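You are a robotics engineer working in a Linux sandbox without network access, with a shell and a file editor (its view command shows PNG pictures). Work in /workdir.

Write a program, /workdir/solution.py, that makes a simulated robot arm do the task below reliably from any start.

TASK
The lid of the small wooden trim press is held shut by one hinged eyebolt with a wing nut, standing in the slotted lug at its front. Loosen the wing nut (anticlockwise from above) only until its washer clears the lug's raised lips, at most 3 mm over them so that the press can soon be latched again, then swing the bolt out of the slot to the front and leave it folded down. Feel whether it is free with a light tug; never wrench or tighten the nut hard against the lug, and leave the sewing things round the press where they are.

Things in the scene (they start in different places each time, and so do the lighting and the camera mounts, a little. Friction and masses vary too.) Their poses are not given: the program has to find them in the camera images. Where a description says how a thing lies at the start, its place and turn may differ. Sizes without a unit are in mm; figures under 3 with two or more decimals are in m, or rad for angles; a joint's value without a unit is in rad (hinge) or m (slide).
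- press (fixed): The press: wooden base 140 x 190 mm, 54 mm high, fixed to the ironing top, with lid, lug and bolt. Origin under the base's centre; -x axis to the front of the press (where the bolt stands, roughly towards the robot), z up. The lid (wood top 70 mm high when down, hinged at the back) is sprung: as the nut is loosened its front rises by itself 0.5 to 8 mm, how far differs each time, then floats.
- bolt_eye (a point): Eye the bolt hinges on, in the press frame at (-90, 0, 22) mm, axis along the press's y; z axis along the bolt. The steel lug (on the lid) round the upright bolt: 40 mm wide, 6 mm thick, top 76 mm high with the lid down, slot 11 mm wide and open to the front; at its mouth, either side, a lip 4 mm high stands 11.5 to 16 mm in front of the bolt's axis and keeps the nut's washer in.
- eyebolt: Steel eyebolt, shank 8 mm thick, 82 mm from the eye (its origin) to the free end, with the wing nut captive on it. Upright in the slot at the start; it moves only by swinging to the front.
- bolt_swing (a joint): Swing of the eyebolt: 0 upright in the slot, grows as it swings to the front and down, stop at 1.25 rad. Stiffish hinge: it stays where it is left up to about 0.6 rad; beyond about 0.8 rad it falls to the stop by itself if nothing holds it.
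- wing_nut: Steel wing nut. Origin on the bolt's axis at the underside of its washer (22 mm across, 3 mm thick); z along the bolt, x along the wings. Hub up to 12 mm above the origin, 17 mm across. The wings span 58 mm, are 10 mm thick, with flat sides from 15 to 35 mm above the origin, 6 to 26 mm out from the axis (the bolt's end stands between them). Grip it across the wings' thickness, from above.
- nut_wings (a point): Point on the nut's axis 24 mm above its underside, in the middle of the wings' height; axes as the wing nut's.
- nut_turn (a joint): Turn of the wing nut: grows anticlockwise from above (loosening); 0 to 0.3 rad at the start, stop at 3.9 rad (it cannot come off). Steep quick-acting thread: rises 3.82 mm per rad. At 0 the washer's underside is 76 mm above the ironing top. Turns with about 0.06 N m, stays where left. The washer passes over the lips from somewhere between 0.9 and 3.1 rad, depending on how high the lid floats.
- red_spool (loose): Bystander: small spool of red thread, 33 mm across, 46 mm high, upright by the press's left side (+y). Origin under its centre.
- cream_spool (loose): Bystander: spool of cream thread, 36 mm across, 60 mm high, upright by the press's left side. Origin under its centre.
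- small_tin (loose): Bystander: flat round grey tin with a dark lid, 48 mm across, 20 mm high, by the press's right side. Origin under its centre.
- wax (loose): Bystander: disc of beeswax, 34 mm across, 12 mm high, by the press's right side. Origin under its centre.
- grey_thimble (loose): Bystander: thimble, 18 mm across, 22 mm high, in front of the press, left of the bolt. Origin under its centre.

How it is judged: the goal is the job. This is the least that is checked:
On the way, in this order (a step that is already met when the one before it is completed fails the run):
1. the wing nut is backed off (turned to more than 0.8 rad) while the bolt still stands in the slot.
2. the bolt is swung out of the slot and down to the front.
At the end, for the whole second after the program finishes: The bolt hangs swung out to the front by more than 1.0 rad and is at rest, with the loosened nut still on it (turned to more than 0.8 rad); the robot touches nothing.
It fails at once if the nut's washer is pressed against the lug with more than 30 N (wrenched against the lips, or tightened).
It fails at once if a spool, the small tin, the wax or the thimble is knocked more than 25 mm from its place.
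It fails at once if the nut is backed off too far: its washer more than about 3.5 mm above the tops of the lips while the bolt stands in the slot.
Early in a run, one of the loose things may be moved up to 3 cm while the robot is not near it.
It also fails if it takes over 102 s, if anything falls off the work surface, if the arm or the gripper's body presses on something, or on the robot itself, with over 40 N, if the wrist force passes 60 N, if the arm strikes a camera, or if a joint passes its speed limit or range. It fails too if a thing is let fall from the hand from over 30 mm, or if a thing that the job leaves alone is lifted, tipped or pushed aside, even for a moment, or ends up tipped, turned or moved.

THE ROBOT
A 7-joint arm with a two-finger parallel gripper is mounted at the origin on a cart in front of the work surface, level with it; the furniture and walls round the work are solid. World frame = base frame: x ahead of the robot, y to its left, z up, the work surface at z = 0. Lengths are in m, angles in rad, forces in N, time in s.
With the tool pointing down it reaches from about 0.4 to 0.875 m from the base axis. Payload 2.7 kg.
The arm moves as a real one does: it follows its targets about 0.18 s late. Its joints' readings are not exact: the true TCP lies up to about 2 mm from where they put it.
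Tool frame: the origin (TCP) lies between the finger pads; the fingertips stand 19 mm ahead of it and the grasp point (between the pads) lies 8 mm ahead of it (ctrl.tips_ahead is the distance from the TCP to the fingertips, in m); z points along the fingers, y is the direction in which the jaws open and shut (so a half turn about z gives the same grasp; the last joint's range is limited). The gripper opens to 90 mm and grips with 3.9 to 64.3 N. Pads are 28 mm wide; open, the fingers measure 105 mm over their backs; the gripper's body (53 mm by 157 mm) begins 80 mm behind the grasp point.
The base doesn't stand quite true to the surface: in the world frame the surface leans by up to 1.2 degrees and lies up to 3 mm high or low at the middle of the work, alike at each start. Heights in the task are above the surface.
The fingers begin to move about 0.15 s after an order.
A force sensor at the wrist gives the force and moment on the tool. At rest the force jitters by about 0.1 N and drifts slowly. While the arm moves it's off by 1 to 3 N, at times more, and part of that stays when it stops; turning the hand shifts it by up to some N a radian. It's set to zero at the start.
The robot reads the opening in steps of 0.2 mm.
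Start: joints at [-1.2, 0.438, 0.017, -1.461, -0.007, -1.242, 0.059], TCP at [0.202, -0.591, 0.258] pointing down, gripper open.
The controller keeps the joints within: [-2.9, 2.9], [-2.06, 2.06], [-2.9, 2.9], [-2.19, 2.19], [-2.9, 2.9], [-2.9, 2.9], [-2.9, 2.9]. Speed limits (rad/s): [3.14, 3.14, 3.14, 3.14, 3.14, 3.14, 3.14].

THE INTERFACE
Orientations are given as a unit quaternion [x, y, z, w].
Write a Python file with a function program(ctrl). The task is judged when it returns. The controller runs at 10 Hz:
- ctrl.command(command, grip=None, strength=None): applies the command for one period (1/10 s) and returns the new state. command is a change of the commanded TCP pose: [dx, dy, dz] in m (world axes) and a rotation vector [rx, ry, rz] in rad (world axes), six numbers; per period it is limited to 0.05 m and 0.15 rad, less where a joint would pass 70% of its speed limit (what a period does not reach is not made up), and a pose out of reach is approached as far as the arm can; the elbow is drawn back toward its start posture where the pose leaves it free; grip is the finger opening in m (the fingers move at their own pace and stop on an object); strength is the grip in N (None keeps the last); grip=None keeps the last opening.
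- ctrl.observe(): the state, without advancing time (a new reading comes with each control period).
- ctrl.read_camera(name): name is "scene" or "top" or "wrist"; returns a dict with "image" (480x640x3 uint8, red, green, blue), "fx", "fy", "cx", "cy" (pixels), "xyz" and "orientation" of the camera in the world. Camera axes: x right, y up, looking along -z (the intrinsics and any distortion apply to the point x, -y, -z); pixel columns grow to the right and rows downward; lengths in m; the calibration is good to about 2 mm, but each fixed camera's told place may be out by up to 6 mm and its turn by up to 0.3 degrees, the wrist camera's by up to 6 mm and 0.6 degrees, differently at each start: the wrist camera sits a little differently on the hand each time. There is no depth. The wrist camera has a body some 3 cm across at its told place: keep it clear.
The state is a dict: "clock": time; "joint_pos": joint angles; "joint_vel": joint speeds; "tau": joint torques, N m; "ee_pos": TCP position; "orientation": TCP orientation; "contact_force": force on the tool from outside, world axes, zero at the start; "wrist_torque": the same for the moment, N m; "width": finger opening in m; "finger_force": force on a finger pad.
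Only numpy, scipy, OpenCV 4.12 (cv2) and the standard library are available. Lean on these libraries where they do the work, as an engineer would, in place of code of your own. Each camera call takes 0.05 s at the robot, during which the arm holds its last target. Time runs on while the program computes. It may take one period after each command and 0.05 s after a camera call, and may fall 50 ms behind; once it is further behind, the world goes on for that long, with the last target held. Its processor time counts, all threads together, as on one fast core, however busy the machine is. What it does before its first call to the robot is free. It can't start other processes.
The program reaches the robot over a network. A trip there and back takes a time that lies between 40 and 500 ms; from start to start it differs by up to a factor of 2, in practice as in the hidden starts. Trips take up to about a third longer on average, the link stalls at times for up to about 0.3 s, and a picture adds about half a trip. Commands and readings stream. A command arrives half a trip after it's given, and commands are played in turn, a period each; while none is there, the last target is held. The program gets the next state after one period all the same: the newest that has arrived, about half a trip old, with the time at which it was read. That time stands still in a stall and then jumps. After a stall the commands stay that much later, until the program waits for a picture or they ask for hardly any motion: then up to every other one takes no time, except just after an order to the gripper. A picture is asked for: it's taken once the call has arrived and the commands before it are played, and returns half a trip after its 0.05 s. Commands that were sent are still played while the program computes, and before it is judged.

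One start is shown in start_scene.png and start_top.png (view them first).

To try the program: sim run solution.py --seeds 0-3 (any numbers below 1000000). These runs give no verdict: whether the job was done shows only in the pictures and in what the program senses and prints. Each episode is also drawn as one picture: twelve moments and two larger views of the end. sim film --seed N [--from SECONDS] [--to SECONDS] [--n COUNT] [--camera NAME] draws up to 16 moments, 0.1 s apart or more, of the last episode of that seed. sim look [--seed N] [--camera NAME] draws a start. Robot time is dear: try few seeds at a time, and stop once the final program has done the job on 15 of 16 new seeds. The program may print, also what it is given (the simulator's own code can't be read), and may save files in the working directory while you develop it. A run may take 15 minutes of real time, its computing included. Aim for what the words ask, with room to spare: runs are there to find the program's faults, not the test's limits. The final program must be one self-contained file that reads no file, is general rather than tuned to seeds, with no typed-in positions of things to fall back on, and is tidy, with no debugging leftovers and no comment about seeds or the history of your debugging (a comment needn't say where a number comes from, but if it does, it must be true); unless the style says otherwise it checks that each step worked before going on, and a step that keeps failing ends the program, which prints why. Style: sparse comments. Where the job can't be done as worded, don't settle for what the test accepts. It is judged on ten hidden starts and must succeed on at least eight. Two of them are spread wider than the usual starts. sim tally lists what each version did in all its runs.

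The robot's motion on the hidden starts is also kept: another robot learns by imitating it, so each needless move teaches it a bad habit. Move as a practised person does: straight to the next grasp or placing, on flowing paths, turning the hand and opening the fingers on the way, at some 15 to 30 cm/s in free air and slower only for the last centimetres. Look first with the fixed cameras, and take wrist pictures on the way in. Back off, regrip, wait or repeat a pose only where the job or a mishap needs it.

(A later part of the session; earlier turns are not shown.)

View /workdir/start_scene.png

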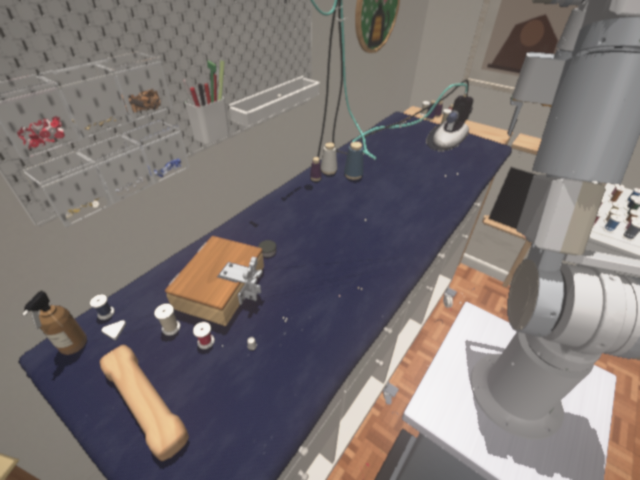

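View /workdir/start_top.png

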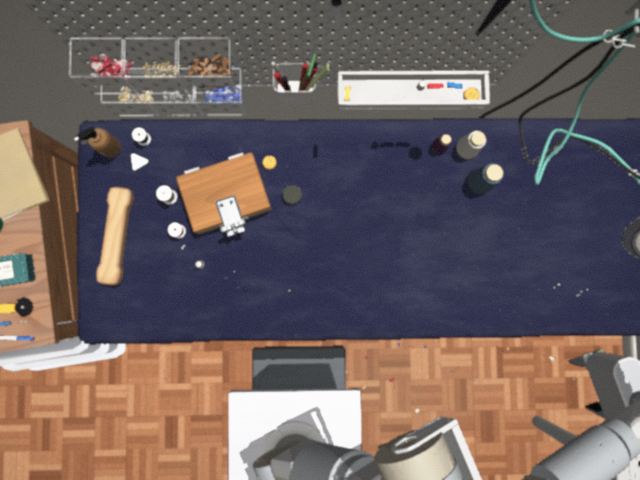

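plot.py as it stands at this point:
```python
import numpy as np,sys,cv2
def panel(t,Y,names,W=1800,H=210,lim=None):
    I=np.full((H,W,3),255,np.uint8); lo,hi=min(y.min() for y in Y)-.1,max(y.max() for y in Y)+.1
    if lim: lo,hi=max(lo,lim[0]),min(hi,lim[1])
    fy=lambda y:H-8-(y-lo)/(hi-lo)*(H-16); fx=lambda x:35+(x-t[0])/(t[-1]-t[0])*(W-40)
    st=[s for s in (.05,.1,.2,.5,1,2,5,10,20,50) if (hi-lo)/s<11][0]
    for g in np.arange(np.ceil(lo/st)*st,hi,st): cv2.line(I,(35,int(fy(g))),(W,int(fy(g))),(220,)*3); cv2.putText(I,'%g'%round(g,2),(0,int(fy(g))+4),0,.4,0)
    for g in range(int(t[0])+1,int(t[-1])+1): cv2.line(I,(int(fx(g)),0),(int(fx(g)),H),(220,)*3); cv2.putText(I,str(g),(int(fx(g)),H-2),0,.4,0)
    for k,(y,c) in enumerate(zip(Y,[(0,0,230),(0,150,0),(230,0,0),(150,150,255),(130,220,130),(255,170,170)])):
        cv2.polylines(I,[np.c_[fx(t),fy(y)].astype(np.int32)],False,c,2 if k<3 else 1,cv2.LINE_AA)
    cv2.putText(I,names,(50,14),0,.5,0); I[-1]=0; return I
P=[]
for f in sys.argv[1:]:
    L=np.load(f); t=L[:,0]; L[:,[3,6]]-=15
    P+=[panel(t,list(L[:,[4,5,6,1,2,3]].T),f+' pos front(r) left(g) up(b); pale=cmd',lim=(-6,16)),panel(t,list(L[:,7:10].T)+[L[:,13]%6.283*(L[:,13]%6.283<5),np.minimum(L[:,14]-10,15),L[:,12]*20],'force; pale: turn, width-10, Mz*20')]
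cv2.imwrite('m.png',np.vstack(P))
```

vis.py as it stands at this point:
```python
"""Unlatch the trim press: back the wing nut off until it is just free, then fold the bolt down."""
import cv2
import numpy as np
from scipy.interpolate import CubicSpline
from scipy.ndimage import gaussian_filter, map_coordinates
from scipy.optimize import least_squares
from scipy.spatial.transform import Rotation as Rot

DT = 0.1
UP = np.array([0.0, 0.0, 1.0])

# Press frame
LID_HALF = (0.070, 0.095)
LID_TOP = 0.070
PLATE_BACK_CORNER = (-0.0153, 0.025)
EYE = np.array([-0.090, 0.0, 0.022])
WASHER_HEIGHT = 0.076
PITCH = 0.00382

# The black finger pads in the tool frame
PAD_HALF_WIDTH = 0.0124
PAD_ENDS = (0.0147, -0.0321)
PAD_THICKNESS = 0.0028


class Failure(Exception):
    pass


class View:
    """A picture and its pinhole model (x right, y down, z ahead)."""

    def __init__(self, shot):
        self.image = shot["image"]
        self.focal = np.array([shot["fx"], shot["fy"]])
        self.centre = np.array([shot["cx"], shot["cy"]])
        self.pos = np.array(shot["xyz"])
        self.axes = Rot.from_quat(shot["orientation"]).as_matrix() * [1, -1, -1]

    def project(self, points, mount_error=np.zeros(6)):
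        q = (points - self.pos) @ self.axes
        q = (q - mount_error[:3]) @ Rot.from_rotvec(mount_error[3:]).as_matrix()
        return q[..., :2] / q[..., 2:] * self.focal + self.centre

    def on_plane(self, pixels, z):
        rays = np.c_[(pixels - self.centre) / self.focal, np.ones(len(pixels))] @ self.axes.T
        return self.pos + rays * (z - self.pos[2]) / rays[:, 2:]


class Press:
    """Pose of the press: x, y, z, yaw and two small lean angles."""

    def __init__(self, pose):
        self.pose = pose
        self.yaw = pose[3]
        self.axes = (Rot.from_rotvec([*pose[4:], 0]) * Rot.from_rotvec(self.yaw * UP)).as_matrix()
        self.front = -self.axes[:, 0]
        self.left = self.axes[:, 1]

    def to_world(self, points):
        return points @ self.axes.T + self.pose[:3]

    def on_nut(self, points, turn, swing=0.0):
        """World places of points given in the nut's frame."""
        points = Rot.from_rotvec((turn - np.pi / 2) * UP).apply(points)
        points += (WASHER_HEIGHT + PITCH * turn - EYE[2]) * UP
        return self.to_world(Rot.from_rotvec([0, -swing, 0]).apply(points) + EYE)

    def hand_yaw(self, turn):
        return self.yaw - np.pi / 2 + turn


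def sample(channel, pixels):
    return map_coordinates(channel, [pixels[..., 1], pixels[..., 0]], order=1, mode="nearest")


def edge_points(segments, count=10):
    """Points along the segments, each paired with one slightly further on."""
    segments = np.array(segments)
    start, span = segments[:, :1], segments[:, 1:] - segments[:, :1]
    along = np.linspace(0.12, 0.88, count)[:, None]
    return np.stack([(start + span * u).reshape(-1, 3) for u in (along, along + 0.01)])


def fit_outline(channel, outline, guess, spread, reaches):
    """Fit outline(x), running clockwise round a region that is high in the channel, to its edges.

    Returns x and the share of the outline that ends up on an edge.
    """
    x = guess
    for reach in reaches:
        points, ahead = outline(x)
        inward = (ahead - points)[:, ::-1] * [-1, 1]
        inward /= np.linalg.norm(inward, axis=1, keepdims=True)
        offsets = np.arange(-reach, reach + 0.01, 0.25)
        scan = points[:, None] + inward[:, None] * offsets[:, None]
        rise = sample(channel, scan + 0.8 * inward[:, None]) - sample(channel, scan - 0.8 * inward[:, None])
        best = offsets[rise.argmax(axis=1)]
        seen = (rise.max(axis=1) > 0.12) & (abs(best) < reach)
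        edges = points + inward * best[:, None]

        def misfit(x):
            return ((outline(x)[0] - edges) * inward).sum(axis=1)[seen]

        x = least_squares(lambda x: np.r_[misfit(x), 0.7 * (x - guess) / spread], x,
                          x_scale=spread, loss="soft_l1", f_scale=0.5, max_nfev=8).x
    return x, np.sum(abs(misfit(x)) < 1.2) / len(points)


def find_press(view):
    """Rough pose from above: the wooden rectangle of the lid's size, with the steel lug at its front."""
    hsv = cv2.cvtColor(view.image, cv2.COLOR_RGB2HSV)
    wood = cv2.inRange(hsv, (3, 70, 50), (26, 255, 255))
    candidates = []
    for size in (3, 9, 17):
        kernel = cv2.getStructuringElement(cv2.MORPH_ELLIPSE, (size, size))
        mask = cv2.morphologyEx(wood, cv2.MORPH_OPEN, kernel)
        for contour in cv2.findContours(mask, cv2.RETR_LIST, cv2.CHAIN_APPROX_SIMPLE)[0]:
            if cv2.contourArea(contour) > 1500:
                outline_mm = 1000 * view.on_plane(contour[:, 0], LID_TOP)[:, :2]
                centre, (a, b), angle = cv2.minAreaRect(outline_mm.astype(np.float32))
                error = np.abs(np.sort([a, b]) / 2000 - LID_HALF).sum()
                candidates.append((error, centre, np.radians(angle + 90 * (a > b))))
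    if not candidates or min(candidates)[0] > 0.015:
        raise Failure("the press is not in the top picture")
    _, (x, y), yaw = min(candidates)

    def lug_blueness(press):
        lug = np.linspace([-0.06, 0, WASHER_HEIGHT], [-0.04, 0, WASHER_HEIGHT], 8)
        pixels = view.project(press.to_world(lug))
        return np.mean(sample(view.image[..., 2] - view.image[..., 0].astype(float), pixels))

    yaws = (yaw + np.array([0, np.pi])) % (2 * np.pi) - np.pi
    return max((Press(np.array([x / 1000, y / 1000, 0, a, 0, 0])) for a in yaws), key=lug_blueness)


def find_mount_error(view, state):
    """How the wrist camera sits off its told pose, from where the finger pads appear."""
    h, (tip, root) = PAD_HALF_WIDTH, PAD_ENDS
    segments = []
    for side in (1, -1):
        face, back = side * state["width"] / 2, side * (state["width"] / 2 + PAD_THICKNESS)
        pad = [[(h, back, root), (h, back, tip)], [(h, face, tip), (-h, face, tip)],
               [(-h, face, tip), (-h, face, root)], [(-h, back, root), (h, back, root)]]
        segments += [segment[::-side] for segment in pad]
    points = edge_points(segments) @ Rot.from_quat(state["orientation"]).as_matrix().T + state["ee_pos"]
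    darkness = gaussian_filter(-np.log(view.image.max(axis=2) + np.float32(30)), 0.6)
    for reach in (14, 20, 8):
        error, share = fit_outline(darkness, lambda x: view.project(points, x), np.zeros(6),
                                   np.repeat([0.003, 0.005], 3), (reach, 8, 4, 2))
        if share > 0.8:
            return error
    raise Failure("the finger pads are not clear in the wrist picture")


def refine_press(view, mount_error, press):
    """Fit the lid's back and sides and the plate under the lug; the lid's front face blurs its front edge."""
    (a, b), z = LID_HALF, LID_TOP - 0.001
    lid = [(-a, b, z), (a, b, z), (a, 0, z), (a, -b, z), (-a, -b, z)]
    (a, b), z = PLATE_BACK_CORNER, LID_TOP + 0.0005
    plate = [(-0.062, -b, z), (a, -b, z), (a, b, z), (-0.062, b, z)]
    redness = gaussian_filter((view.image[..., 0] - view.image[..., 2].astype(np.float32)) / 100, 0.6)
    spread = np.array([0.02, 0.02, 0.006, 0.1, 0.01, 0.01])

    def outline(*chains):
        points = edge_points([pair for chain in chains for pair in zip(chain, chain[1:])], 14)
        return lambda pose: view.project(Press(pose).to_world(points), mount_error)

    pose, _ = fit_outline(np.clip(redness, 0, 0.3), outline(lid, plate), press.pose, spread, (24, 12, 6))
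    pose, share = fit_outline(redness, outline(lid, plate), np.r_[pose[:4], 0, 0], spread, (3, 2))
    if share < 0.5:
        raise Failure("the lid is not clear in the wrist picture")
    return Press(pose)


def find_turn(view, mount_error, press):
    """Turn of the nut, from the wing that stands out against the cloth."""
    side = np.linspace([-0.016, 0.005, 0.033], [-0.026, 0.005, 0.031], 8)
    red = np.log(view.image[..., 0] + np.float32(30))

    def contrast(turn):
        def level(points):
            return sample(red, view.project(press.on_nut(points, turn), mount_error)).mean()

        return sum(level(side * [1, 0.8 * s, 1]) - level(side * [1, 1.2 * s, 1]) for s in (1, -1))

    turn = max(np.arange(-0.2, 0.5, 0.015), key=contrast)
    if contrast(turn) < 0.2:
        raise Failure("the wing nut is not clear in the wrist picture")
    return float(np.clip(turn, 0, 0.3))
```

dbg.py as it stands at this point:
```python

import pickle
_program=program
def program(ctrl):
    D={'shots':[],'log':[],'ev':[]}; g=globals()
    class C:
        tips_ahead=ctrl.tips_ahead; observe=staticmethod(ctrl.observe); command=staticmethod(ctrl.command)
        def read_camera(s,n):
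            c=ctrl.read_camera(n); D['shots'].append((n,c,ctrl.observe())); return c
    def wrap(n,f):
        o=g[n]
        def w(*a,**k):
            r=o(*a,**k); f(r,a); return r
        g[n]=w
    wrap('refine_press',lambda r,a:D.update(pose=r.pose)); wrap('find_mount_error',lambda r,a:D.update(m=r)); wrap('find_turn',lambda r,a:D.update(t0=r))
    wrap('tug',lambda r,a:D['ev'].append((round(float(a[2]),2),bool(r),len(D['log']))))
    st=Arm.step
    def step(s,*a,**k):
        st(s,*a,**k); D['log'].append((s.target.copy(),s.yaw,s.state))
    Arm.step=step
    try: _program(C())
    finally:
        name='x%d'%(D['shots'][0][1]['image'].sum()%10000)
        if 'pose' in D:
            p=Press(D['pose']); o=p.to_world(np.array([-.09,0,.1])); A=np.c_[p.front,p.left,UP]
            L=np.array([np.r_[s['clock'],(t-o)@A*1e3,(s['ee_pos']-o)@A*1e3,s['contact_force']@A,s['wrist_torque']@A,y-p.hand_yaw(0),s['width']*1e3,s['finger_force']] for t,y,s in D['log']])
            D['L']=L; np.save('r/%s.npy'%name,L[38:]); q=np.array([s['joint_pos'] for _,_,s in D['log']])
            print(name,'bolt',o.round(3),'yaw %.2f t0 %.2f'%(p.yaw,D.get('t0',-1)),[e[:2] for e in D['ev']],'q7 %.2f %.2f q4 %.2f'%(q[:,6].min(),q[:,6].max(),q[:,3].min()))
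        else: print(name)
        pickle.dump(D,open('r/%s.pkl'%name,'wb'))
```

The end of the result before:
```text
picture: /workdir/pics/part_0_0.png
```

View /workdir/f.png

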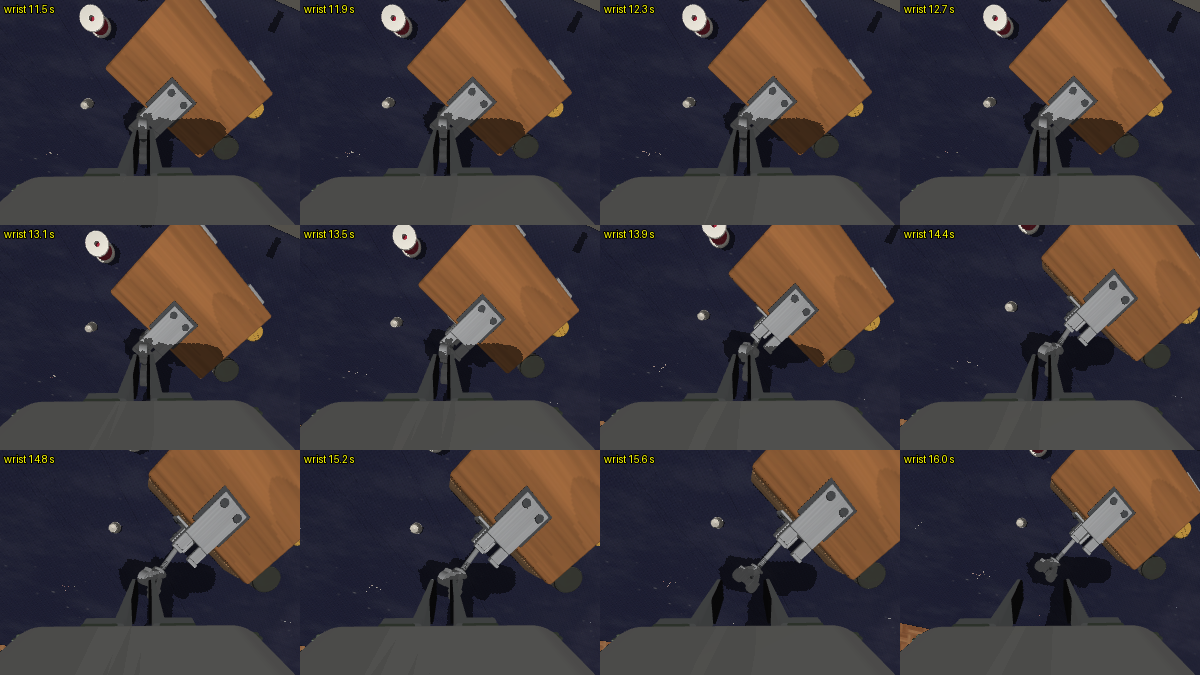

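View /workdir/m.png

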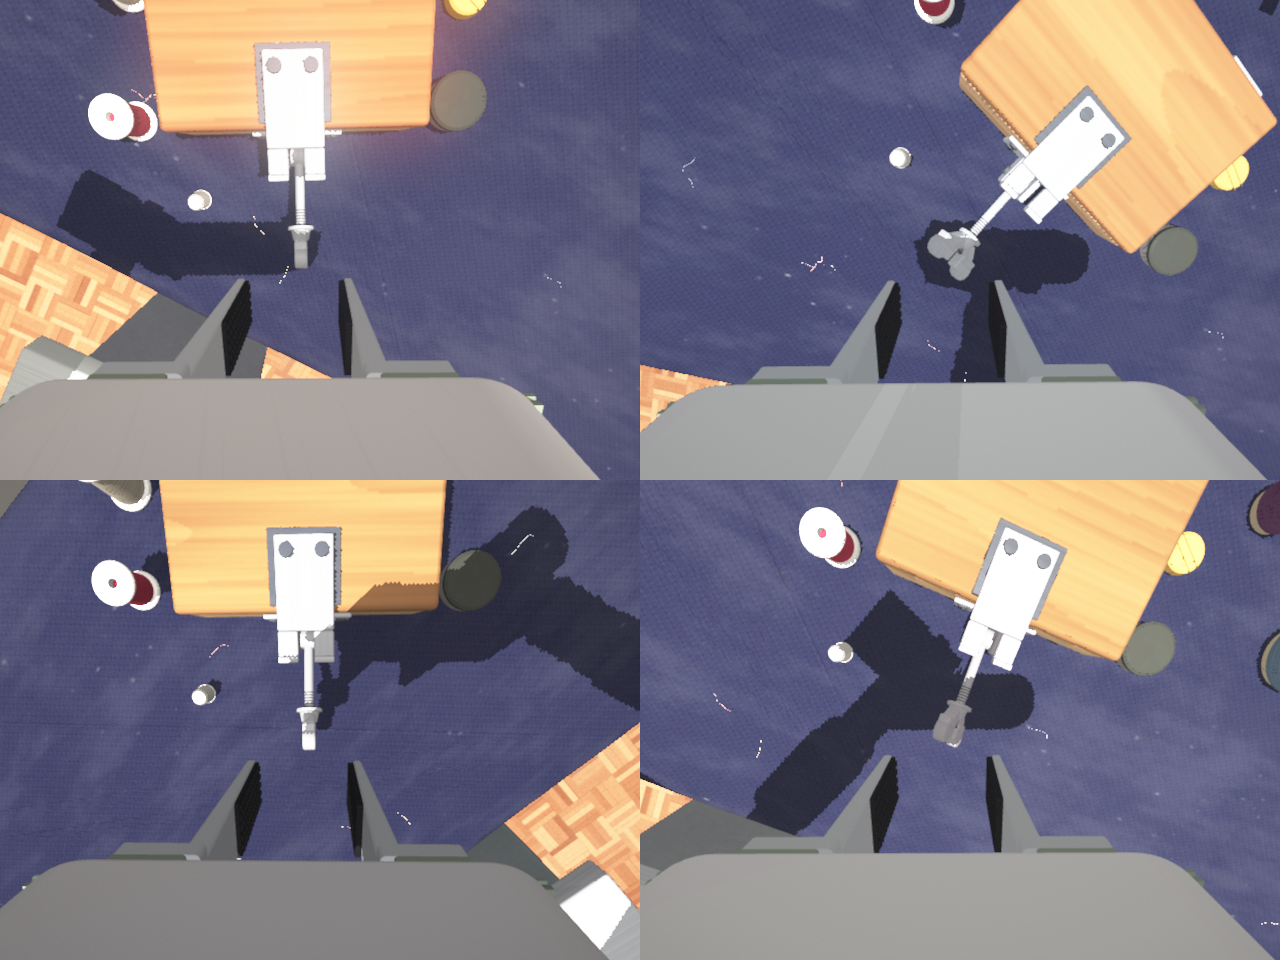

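```bash
cd /workdir; for s in $(seq 100 129); do sim look --seed $s --camera top | grep -o '/workdir.*png' | sed "s/^/$s /"; done > looks.txt
cat > k.py <<'E'
from vis import *
import pickle,glob
S=[s for f in glob.glob('r/*.pkl') for _,_,s in pickle.load(open(f,'rb'))['log'][::4]]
def fk(q,x):
    R=Rot.identity();p=np.array([0,0,x[0]]);R=Rot.from_euler('ZYZ',q[:3]);p=p+R.apply([x[4],0,x[1]]);R=R*Rot.from_euler('Y',-q[3]);p=p+R.apply([x[5],0,x[2]]);R=R*Rot.from_euler('ZY',[q[4],-q[5]]);return p+R.apply([0,0,x[3]])
r=least_squares(lambda x:np.concatenate([fk(s['joint_pos'],x)-s['ee_pos'] for s in S]),[.3,.45,.45,.3,0,0]);print(r.x,abs(r.fun).max())
c=pickle.load(open('r/x4916.pkl','rb'))['shots'][0][1]; ref=cv2.cvtColor(c['image'],cv2.COLOR_RGB2GRAY); sift=cv2.SIFT_create(); k0,d0=sift.detectAndCompute(ref,None)
for l in open('looks.txt'):
    s,f=l.split(); I=cv2.imread(f)[...,::-1].copy(); k,d=sift.detectAndCompute(cv2.cvtColor(I,cv2.COLOR_RGB2GRAY),None); m=cv2.BFMatcher(crossCheck=True).match(d,d0)
    A,_=cv2.estimateAffinePartial2D(np.float32([k[i.queryIdx].pt for i in m]),np.float32([k0[i.trainIdx].pt for i in m]),ransacReprojThreshold=5)
    p=find_press(View(dict(c,image=cv2.warpAffine(I,A,(640,480))))); b=p.to_world(EYE); e=b+.075*p.front
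    print(s,p.pose[:2].round(3),b[:2].round(3),'yaw %.2f rel %.2f rend %.3f'%(p.yaw,p.yaw-np.arctan2(b[1],b[0]),np.hypot(*e[:2])))
E
python3 k.py
```

```text
[ 0.13984084  0.6070439   0.40536973  0.35782133 -0.03941179 -0.03932247] 0.03914062429679701
100 [ 0.602 -0.001] [0.531 0.055] yaw -0.66 rel -0.76 rend 0.482
101 [0.617 0.086] [0.539 0.041] yaw 0.52 rel 0.45 rend 0.474
102 [0.587 0.139] [0.505 0.103] yaw 0.42 rel 0.22 rend 0.442
103 [ 0.478 -0.214] [ 0.396 -0.177] yaw -0.42 rel 0.01 rend 0.359
104 [0.611 0.102] [0.521 0.096] yaw 0.06 rel -0.12 rend 0.455
105 [0.581 0.109] [0.491 0.103] yaw 0.07 rel -0.13 rend 0.428
106 [ 0.614 -0.033] [ 0.525 -0.018] yaw -0.17 rel -0.14 rend 0.451
107 [ 0.511 -0.061] [ 0.421 -0.07 ] yaw 0.10 rel 0.27 rend 0.355
108 [ 0.537 -0.031] [0.452 0.   ] yaw -0.36 rel -0.36 rend 0.383
109 [0.563 0.016] [0.475 0.038] yaw -0.25 rel -0.33 rend 0.407
110 [ 0.582 -0.078] [ 0.502 -0.035] yaw -0.49 rel -0.42 rend 0.436
111 [ 0.486 -0.157] [ 0.397 -0.147] yaw -0.10 rel 0.25 rend 0.351
112 [0.578 0.09 ] [0.493 0.118] yaw -0.32 rel -0.56 rend 0.445
113 [ 0.606 -0.09 ] [ 0.526 -0.13 ] yaw 0.47 rel 0.71 rend 0.487
114 [ 0.496 -0.2  ] [ 0.406 -0.212] yaw 0.13 rel 0.62 rend 0.399
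115 [ 0.632 -0.079] [ 0.547 -0.11 ] yaw 0.35 rel 0.54 rend 0.495
116 [0.669 0.089] [0.579 0.079] yaw 0.11 rel -0.02 rend 0.510
117 [ 0.594 -0.217] [ 0.504 -0.208] yaw -0.10 rel 0.29 rend 0.474
118 [0.586 0.17 ] [0.498 0.187] yaw -0.18 rel -0.54 rend 0.469
119 [0.612 0.179] [0.524 0.161] yaw 0.20 rel -0.10 rend 0.474
120 [ 0.598 -0.061] [ 0.508 -0.07 ] yaw 0.10 rel 0.24 rend 0.441
121 [ 0.642 -0.171] [ 0.555 -0.147] yaw -0.27 rel -0.01 rend 0.499
122 [ 0.587 -0.119] [ 0.504 -0.084] yaw -0.40 rel -0.23 rend 0.438
123 [ 0.663 -0.025] [ 0.573 -0.029] yaw 0.04 rel 0.09 rend 0.500
124 [0.577 0.114] [0.503 0.063] yaw 0.60 rel 0.47 rend 0.441
125 [0.609 0.082] [0.519 0.085] yaw -0.03 rel -0.19 rend 0.452
126 [0.643 0.069] [0.554 0.08 ] yaw -0.13 rel -0.27 rend 0.488
127 [ 0.508 -0.069] [ 0.422 -0.097] yaw 0.32 rel 0.54 rend 0.371
128 [ 0.55  -0.042] [ 0.462 -0.022] yaw -0.22 rel -0.18 rend 0.389
129 [ 0.571 -0.116] [ 0.481 -0.117] yaw 0.00 rel 0.24 rend 0.422
```

```bash
cd /workdir; cat > k2.py <<'E'
from vis import *
import pickle,glob,itertools
np.set_printoptions(suppress=True,precision=4)
S=[s for f in glob.glob('r/*.pkl') for _,_,s in pickle.load(open(f,'rb'))['log']]+[s for f in glob.glob('d/hover*') for s in pickle.load(open(f,'rb'))['log']]
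Q=np.array([s['joint_pos'] for s in S]);P=np.array([s['ee_pos'] for s in S]);O=Rot.from_quat([s['orientation'] for s in S])
def ch(sg):
    R=[Rot.identity(len(Q))]
    for i,a in enumerate('zyzyzyz'): R.append(R[-1]*Rot.from_euler(a,Q[:,i]*sg[i]))
    return R
def e(sg): d=ch(sg)[-1].inv()*O; return (d*d.mean().inv()).magnitude().max()
sg=min(itertools.product((1,-1),repeat=7),key=e);print(sg,e(sg)); R=ch(sg)
A=np.concatenate([r.as_matrix() for r in R],2).reshape(-1,24); x=np.linalg.lstsq(A,P.ravel(),rcond=1e-6)[0];print(x.reshape(8,3),abs(A@x-P.ravel()).max())
E
python3 k2.py
```

```text
(1, 1, 1, -1, 1, -1, 1) 7.105677603869849e-16
[[ 0.      0.      0.1294]
 [-0.      0.0354  0.1294]
 [ 0.      0.0353  0.2497]
 [-0.     -0.0299  0.2497]
 [-0.     -0.0299  0.2171]
 [ 0.     -0.0218  0.2171]
 [-0.     -0.0219  0.1563]
 [ 0.      0.      0.1563]] 1.4432899320127035e-15
```

```bash
cd /workdir; python3 - <<'E'
s=open('vis.py').read()
s=s.replace('''PAD_THICKNESS = 0.0028
''','''PAD_THICKNESS = 0.0028

# Arm
SHOULDER_HEIGHT = 0.259
WRIST_TO_TCP = 0.313
MIN_WRIST_REACH = 0.452

TIP_HEIGHT = 0.0175  # fingertips above the washer's underside
TURN_GRIP = 7.0
SWING_GRIP = 4.0  # light enough for the wings to roll between the pads
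TUG_FORCE = 4.5
TUG_TURNS = np.arange(1.55, 3.6, 0.4)  # 1.5 mm of rise from one tug to the next
RELEASE_SWING = 1.1
ATTEMPTS = 3
''').replace("# Press frame","# Press, in its own frame")
a=s.index("    def outline(*chains)"); b=s.index("    if share < 0.5")
s=s[:a]+'''    def outline(pose):
        return view.project(Press(pose).to_world(points), mount_error)

    # Clipping hides the shadow edges on the lid from the wide search.
    pose, _ = fit_outline(np.clip(redness, 0, 0.3), outline, press.pose, spread, (24, 12, 6))
    pose, share = fit_outline(redness, outline, np.r_[pose[:4], 0, 0], spread, (3, 2))
'''+s[b:]
s=s.replace("    redness = gaussian","    points = edge_points([*zip(lid, lid[1:]), *zip(plate, plate[1:])], 14)\n    redness = gaussian")
s+='''

def find_swing(view, mount_error, press, turn):
    """Swing of the bolt whose silhouette covers most steel and least blue cloth."""
    def cover(mask, points):
        pixels = view.project(points, mount_error).round().astype(np.int32)
        cv2.fillConvexPoly(mask, cv2.convexHull(pixels), 1)

    def box(*limits):
        return np.array(list(product(*limits)))

    def cylinder(radius, *ends):
        return np.array([(radius * np.cos(a), radius * np.sin(a), z)
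                         for a in np.arange(8) * np.pi / 4 for z in ends])

    fixed = np.zeros(view.image.shape[:2], np.uint8)
    cover(fixed, press.to_world(box((-0.108, -0.07), (-0.022, 0.022), (0.01, 0.088))))
    cover(fixed, press.to_world(box((-0.072, 0.07), (-0.095, 0.095), (0, 0.08))))
    parts = [cylinder(0.004, -0.055, 0.02), cylinder(0.011, 0, 0.003), cylinder(0.0085, 0, 0.012),
             box((-0.027, 0.027), (-0.005, 0.005), (0.015, 0.034))]
    greyness = (view.image[..., 0] + np.float32(5)) / (view.image[..., 2] + np.float32(5))
    ground = box(np.linspace(-0.17, -0.1, 6), np.linspace(-0.08, 0.08, 10), [0])
    lug = box(np.linspace(-0.075, -0.04, 6), (-0.01, 0, 0.01), [0.08])
    cloth, steel = (np.median(sample(greyness, view.project(press.to_world(p), mount_error))) for p in (ground, lug))

    def score(swing):
        mask = np.zeros_like(fixed)
        for part in parts:
            cover(mask, press.on_nut(part, turn, swing))
        return np.sign(greyness[mask > fixed] - (cloth + steel) / 2).sum()

    return max(np.linspace(0, 1.25, 14), key=score)


def ease(u, ramp=0.3):
    """Progress at time share u: smooth start, steady middle, smooth stop."""
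    t = np.linspace(0, 1, 201)
    speed = np.sin(np.pi / 2 * np.minimum(1, np.minimum(t, 1 - t) / ramp))
    return np.interp(u, t, np.cumsum(speed) / speed.sum())


def hand_rotation(pos, yaw):
    """Pointing down, but leaning the wrist away from the base where the elbow would run out of bend."""
    radius = np.hypot(*pos[:2])
    wrist_height = pos[2] + WRIST_TO_TCP - SHOULDER_HEIGHT
    shortfall = np.sqrt(max(0, MIN_WRIST_REACH ** 2 - wrist_height ** 2)) - radius
    lean = np.arcsin(np.clip(1.05 * shortfall / WRIST_TO_TCP, 0, 0.6))
    return Rot.from_rotvec(lean * np.cross(UP, pos) / radius) * Rot.from_euler("xz", [np.pi, yaw])


class Arm:
    """Keeps the commanded position and yaw of the hand, and the newest state."""

    def __init__(self, ctrl):
        self.ctrl = ctrl
        self.state = ctrl.observe()
        self.target = self.pos
        self.target_yaw = self.yaw
        self.rotation = Rot.from_quat(self.state["orientation"])

    @property
    def pos(self):
        return np.array(self.state["ee_pos"])

    @property
    def yaw(self):
        x, y, _ = Rot.from_quat(self.state["orientation"]).apply([1, 0, 0])
        return np.arctan2(y, x)

    @property
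    def width(self):
        return self.state["width"]

    def resistance(self, direction):
        return -np.dot(self.state["contact_force"], direction)

    def look(self, camera):
        return View(self.ctrl.read_camera(camera))

    def step(self, shift=np.zeros(3), spin=0.0, **gripper):
        self.target = self.target + shift
        self.target_yaw += spin
        before, self.rotation = self.rotation, hand_rotation(self.target, self.target_yaw)
        self.state = self.ctrl.command([*shift, *(self.rotation * before.inv()).as_rotvec()], **gripper)

    def move(self, waypoints, seconds, yaw=None, abort=lambda: False, **gripper):
        points = np.array([self.target, *waypoints])
        knots = np.r_[0, np.cumsum(np.linalg.norm(np.diff(points, axis=0), axis=1) + 1e-6)]
        path = CubicSpline(knots / knots[-1], points, bc_type="natural")
        yaws = (self.target_yaw, self.target_yaw if yaw is None else yaw)
        for u in ease(np.linspace(0, 1, round(seconds / DT) + 1)[1:]):
            self.step(path(u) - self.target, np.interp(u, (0, 1), yaws) - self.target_yaw, **gripper)
            gripper = {}
            if abort():
                self.step(self.pos - self.target)
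                return

    def wait_for(self, condition, seconds):
        for _ in range(round(seconds / DT)):
            if condition():
                return True
            self.step()
        return condition()


def retry(action):
    for attempts_left in reversed(range(ATTEMPTS)):
        try:
            return action()
        except Failure:
            if not attempts_left:
                raise


class Job:
    def __init__(self, ctrl):
        self.arm = arm = Arm(ctrl)
        self.press = retry(lambda: find_press(arm.look("top")))
        self.mount_error = retry(lambda: find_mount_error(arm.look("wrist"), arm.state))
        self.turn = 0.15
        self.swing = 0.0

    def holding_pos(self, swing=0.0):
        """TCP on the nut. The hand cannot tilt with the bolt, so the wings roll about its rearmost tip corner."""
        signs = np.append(np.copysign(1, [np.sin(self.turn), np.cos(self.turn)]), 1)
        corner = self.press.on_nut(signs * [0.014, 0.005, TIP_HEIGHT], self.turn, swing)
        top_edge = signs * np.linspace([0.006, -0.005, 0.035], [0.026, -0.005, 0.035], 41)
        top_edge = self.press.on_nut(top_edge, self.turn, swing) - corner
        pos = corner
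        for _ in range(3):
            hand = hand_rotation(pos, self.press.hand_yaw(self.turn))
            along, across, up = hand.apply(np.diag(signs * [1, -1, -1]))
            gap = -top_edge[np.argmin(abs(top_edge @ along))] @ across
            pos = corner - 0.014 * along - gap / 2 * across + self.arm.ctrl.tips_ahead * up
        return pos

    def approach(self):
        arm = self.arm
        above = self.holding_pos() + 0.045 * UP
        midway = (arm.target + above) / 2 + 0.015 * UP
        midway[:2] *= max(1, 0.48 / np.hypot(*midway[:2]))
        seconds = np.linalg.norm(above - arm.target) / 0.22
        arm.move([midway, above], seconds, self.press.hand_yaw(self.turn), grip=0.05)
        retry(self.look_closely)

    def look_closely(self):
        view = self.arm.look("wrist")
        self.press = refine_press(view, self.mount_error, self.press)
        self.turn = find_turn(view, self.mount_error, self.press)

    def grip(self):
        arm = self.arm
        goal = self.holding_pos(self.swing)
        offset = arm.target - goal
        lined_up = goal + offset * [0.2, 0.2, 0.6]
        # A little ahead of the wings, so that closing the jaws does not tighten the nut.
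        yaw = self.press.hand_yaw(self.turn + 0.03)
        arm.move([lined_up, goal], 0.5 + np.linalg.norm(offset) / 0.15, yaw, grip=0.03 + 0.02 * self.swing)
        arm.step(grip=0.0, strength=TURN_GRIP)
        arm.wait_for(lambda: arm.width < 0.012 + 0.02 * self.swing, 1.5)
        arm.step()
        return 0.008 < arm.width < 0.012 + 0.02 * self.swing

    def turn_to(self, turn):
        arm, yaw = self.arm, self.press.hand_yaw(turn)
        seconds = 0.3 + abs(turn - self.turn)
        self.turn = turn
        # While it spins the hand, the arm sags down and outwards.
        arm.move([self.holding_pos() + 0.001 * UP + 0.0005 * self.press.front], seconds, yaw)
        if not arm.wait_for(lambda: np.cos(arm.yaw - yaw) > np.cos(0.06), 2.0):
            raise Failure("the hand cannot turn the nut any further")
        if not 0.008 < arm.width < 0.015:
            raise Failure("the nut did not turn with the fingers")

    def tug(self):
        """Draw the nut gently to the front; true if it comes further than the play behind the lips.

        Turning the hand shifts the force reading, so the pull is taken against that of the bolt
        moving in its play; until it moves, against the first reading plus an allowance for preload.
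        """
        arm, front, upright = self.arm, self.press.front, self.holding_pos()
        first = arm.resistance(front)
        slack, moving = first + 3.5, False
        start = travel = (arm.pos - upright) @ front
        advance = 0.0008
        for _ in range(60):
            clock, before = arm.state["clock"], travel
            arm.step(advance * front)
            travel, pull = (arm.pos - upright) @ front, arm.resistance(front)
            if not moving and travel > start + 0.001 and travel > before + 0.0004:
                slack, moving = min(pull, first + 6.5), True
            if pull > slack + TUG_FORCE or (arm.target - arm.pos) @ front > 0.007:
                return False
            if travel > 0.007:
                return True
            if arm.state["clock"] == clock:
                advance = 0.0
            else:
                advance = 0.0003 if pull > slack + TUG_FORCE / 2 else 0.0007
        return False

    def loosen(self):
        for turn in TUG_TURNS[TUG_TURNS >= self.turn]:
            self.turn_to(turn)
            if self.tug():
                self.swing = 0.1
                return
        raise Failure("the bolt is still held with the nut backed right off")

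    def fold(self):
        arm, front = self.arm, self.press.front
        limit = arm.resistance(front) + 12
        arc = [self.holding_pos(swing) for swing in np.linspace(self.swing, RELEASE_SWING, 8)[1:]]
        arm.move(arc, 0.6 + RELEASE_SWING - self.swing, abort=lambda: arm.resistance(front) > limit,
                 grip=0.0, strength=SWING_GRIP)

    def let_go(self):
        arm = self.arm
        arm.step(grip=0.05, strength=TURN_GRIP)
        arm.wait_for(lambda: arm.width > 0.025, 0.2)
        arm.move([arm.target + 0.03 * UP, self.holding_pos(RELEASE_SWING) + 0.075 * UP], 0.7)

    def run(self):
        self.approach()
        for _ in range(ATTEMPTS):
            try:
                gripped = self.grip()
                if gripped:
                    if self.swing < 0.15:
                        self.loosen()
                    self.fold()
            finally:
                self.let_go()
            self.swing = find_swing(self.arm.look("wrist"), self.mount_error, self.press, self.turn)
            if self.swing > 0.9:
                print(f"Done: the bolt is folded down, with the nut at about {self.turn:.2f} rad.")
                return
        raise Failure("the bolt did not fold down" if gripped else "the fingers did not close on the wings")


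def program(ctrl):
    try:
        Job(ctrl).run()
    except Failure as failure:
        print(f"Stopped: {failure}.")
'''
s=s.replace('import cv2\n','from itertools import product\n\nimport cv2\n')
open('solution.py','w').write(s)
d=open('dbg.py').read()
d=d.replace("    wrap('tug',lambda r,a:D['ev'].append((round(float(a[2]),2),bool(r),len(D['log']))))","""    wrap('find_swing',lambda r,a:print('swing %.2f'%r,end=' ')); wrap('fit_outline',lambda r,a:print('%.2f'%r[1],end=' '))
    tg=Job.tug
    def tug(s):
        i=len(D['log']); r=tg(s); D['ev'].append((round(float(s.turn),2),bool(r),i,len(D['log']))); return r
    Job.tug=tug""").replace("L[38:]","L[np.argmax(L[:,6]<35):]")
open('dbg.py','w').write(d)
E
mkdir -p old; mv r/* old; cat solution.py dbg.py > t.py; sim run t.py --seeds 103,107,111,127 | grep -v 'drawn\|printed'; python3 plot.py r/*.npy
```

View /workdir/m.png

```text
seed 103: ran (12.55 s)
  peaks (forces smoothed over 0.04 s; joint_speed as a share of its limit): {'wrist_N': 12.89, 'joint_speed': 0.33}
    0.97 0.65 0.91 swing 1.15 Done: the bolt is folded down, with the nut at about 1.95 rad.
    x1278 bolt [ 0.394 -0.177  0.1  ] yaw -0.40 t0 0.03 [(1.55, False), (1.95, True)] q7 -0.36 1.57 q4 -2.13
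seed 107: ran (11.92 s)
  peaks (forces smoothed over 0.04 s; joint_speed as a share of its limit): {'wrist_N': 15.18, 'joint_speed': 0.31}
    0.97 0.79 0.78 swing 1.15 Done: the bolt is folded down, with the nut at about 1.55 rad.
    x9268 bolt [ 0.424 -0.069  0.102] yaw 0.12 t0 0.19 [(1.55, True)] q7 -0.28 1.24 q4 -2.14
seed 111: ran (11.32 s)
  peaks (forces smoothed over 0.04 s; joint_speed as a share of its limit): {'wrist_N': 13.11, 'joint_speed': 0.31}
    0.97 0.66 0.83 swing 0.96 Done: the bolt is folded down, with the nut at about 1.55 rad.
    x9444 bolt [ 0.395 -0.157  0.104] yaw -0.09 t0 0.28 [(1.55, True)] q7 -0.29 1.23 q4 -2.14
seed 127: ran (11.41 s)
  peaks (forces smoothed over 0.04 s; joint_speed as a share of its limit): {'wrist_N': 14.49, 'joint_speed': 0.32}
    1.00 0.85 0.87 swing 1.25 Done: the bolt is folded down, with the nut at about 1.55 rad.
    x625 bolt [ 0.421 -0.1    0.102] yaw 0.33 t0 0.25 [(1.55, True)] q7 -0.61 0.98 q4 -2.14
4 run
```

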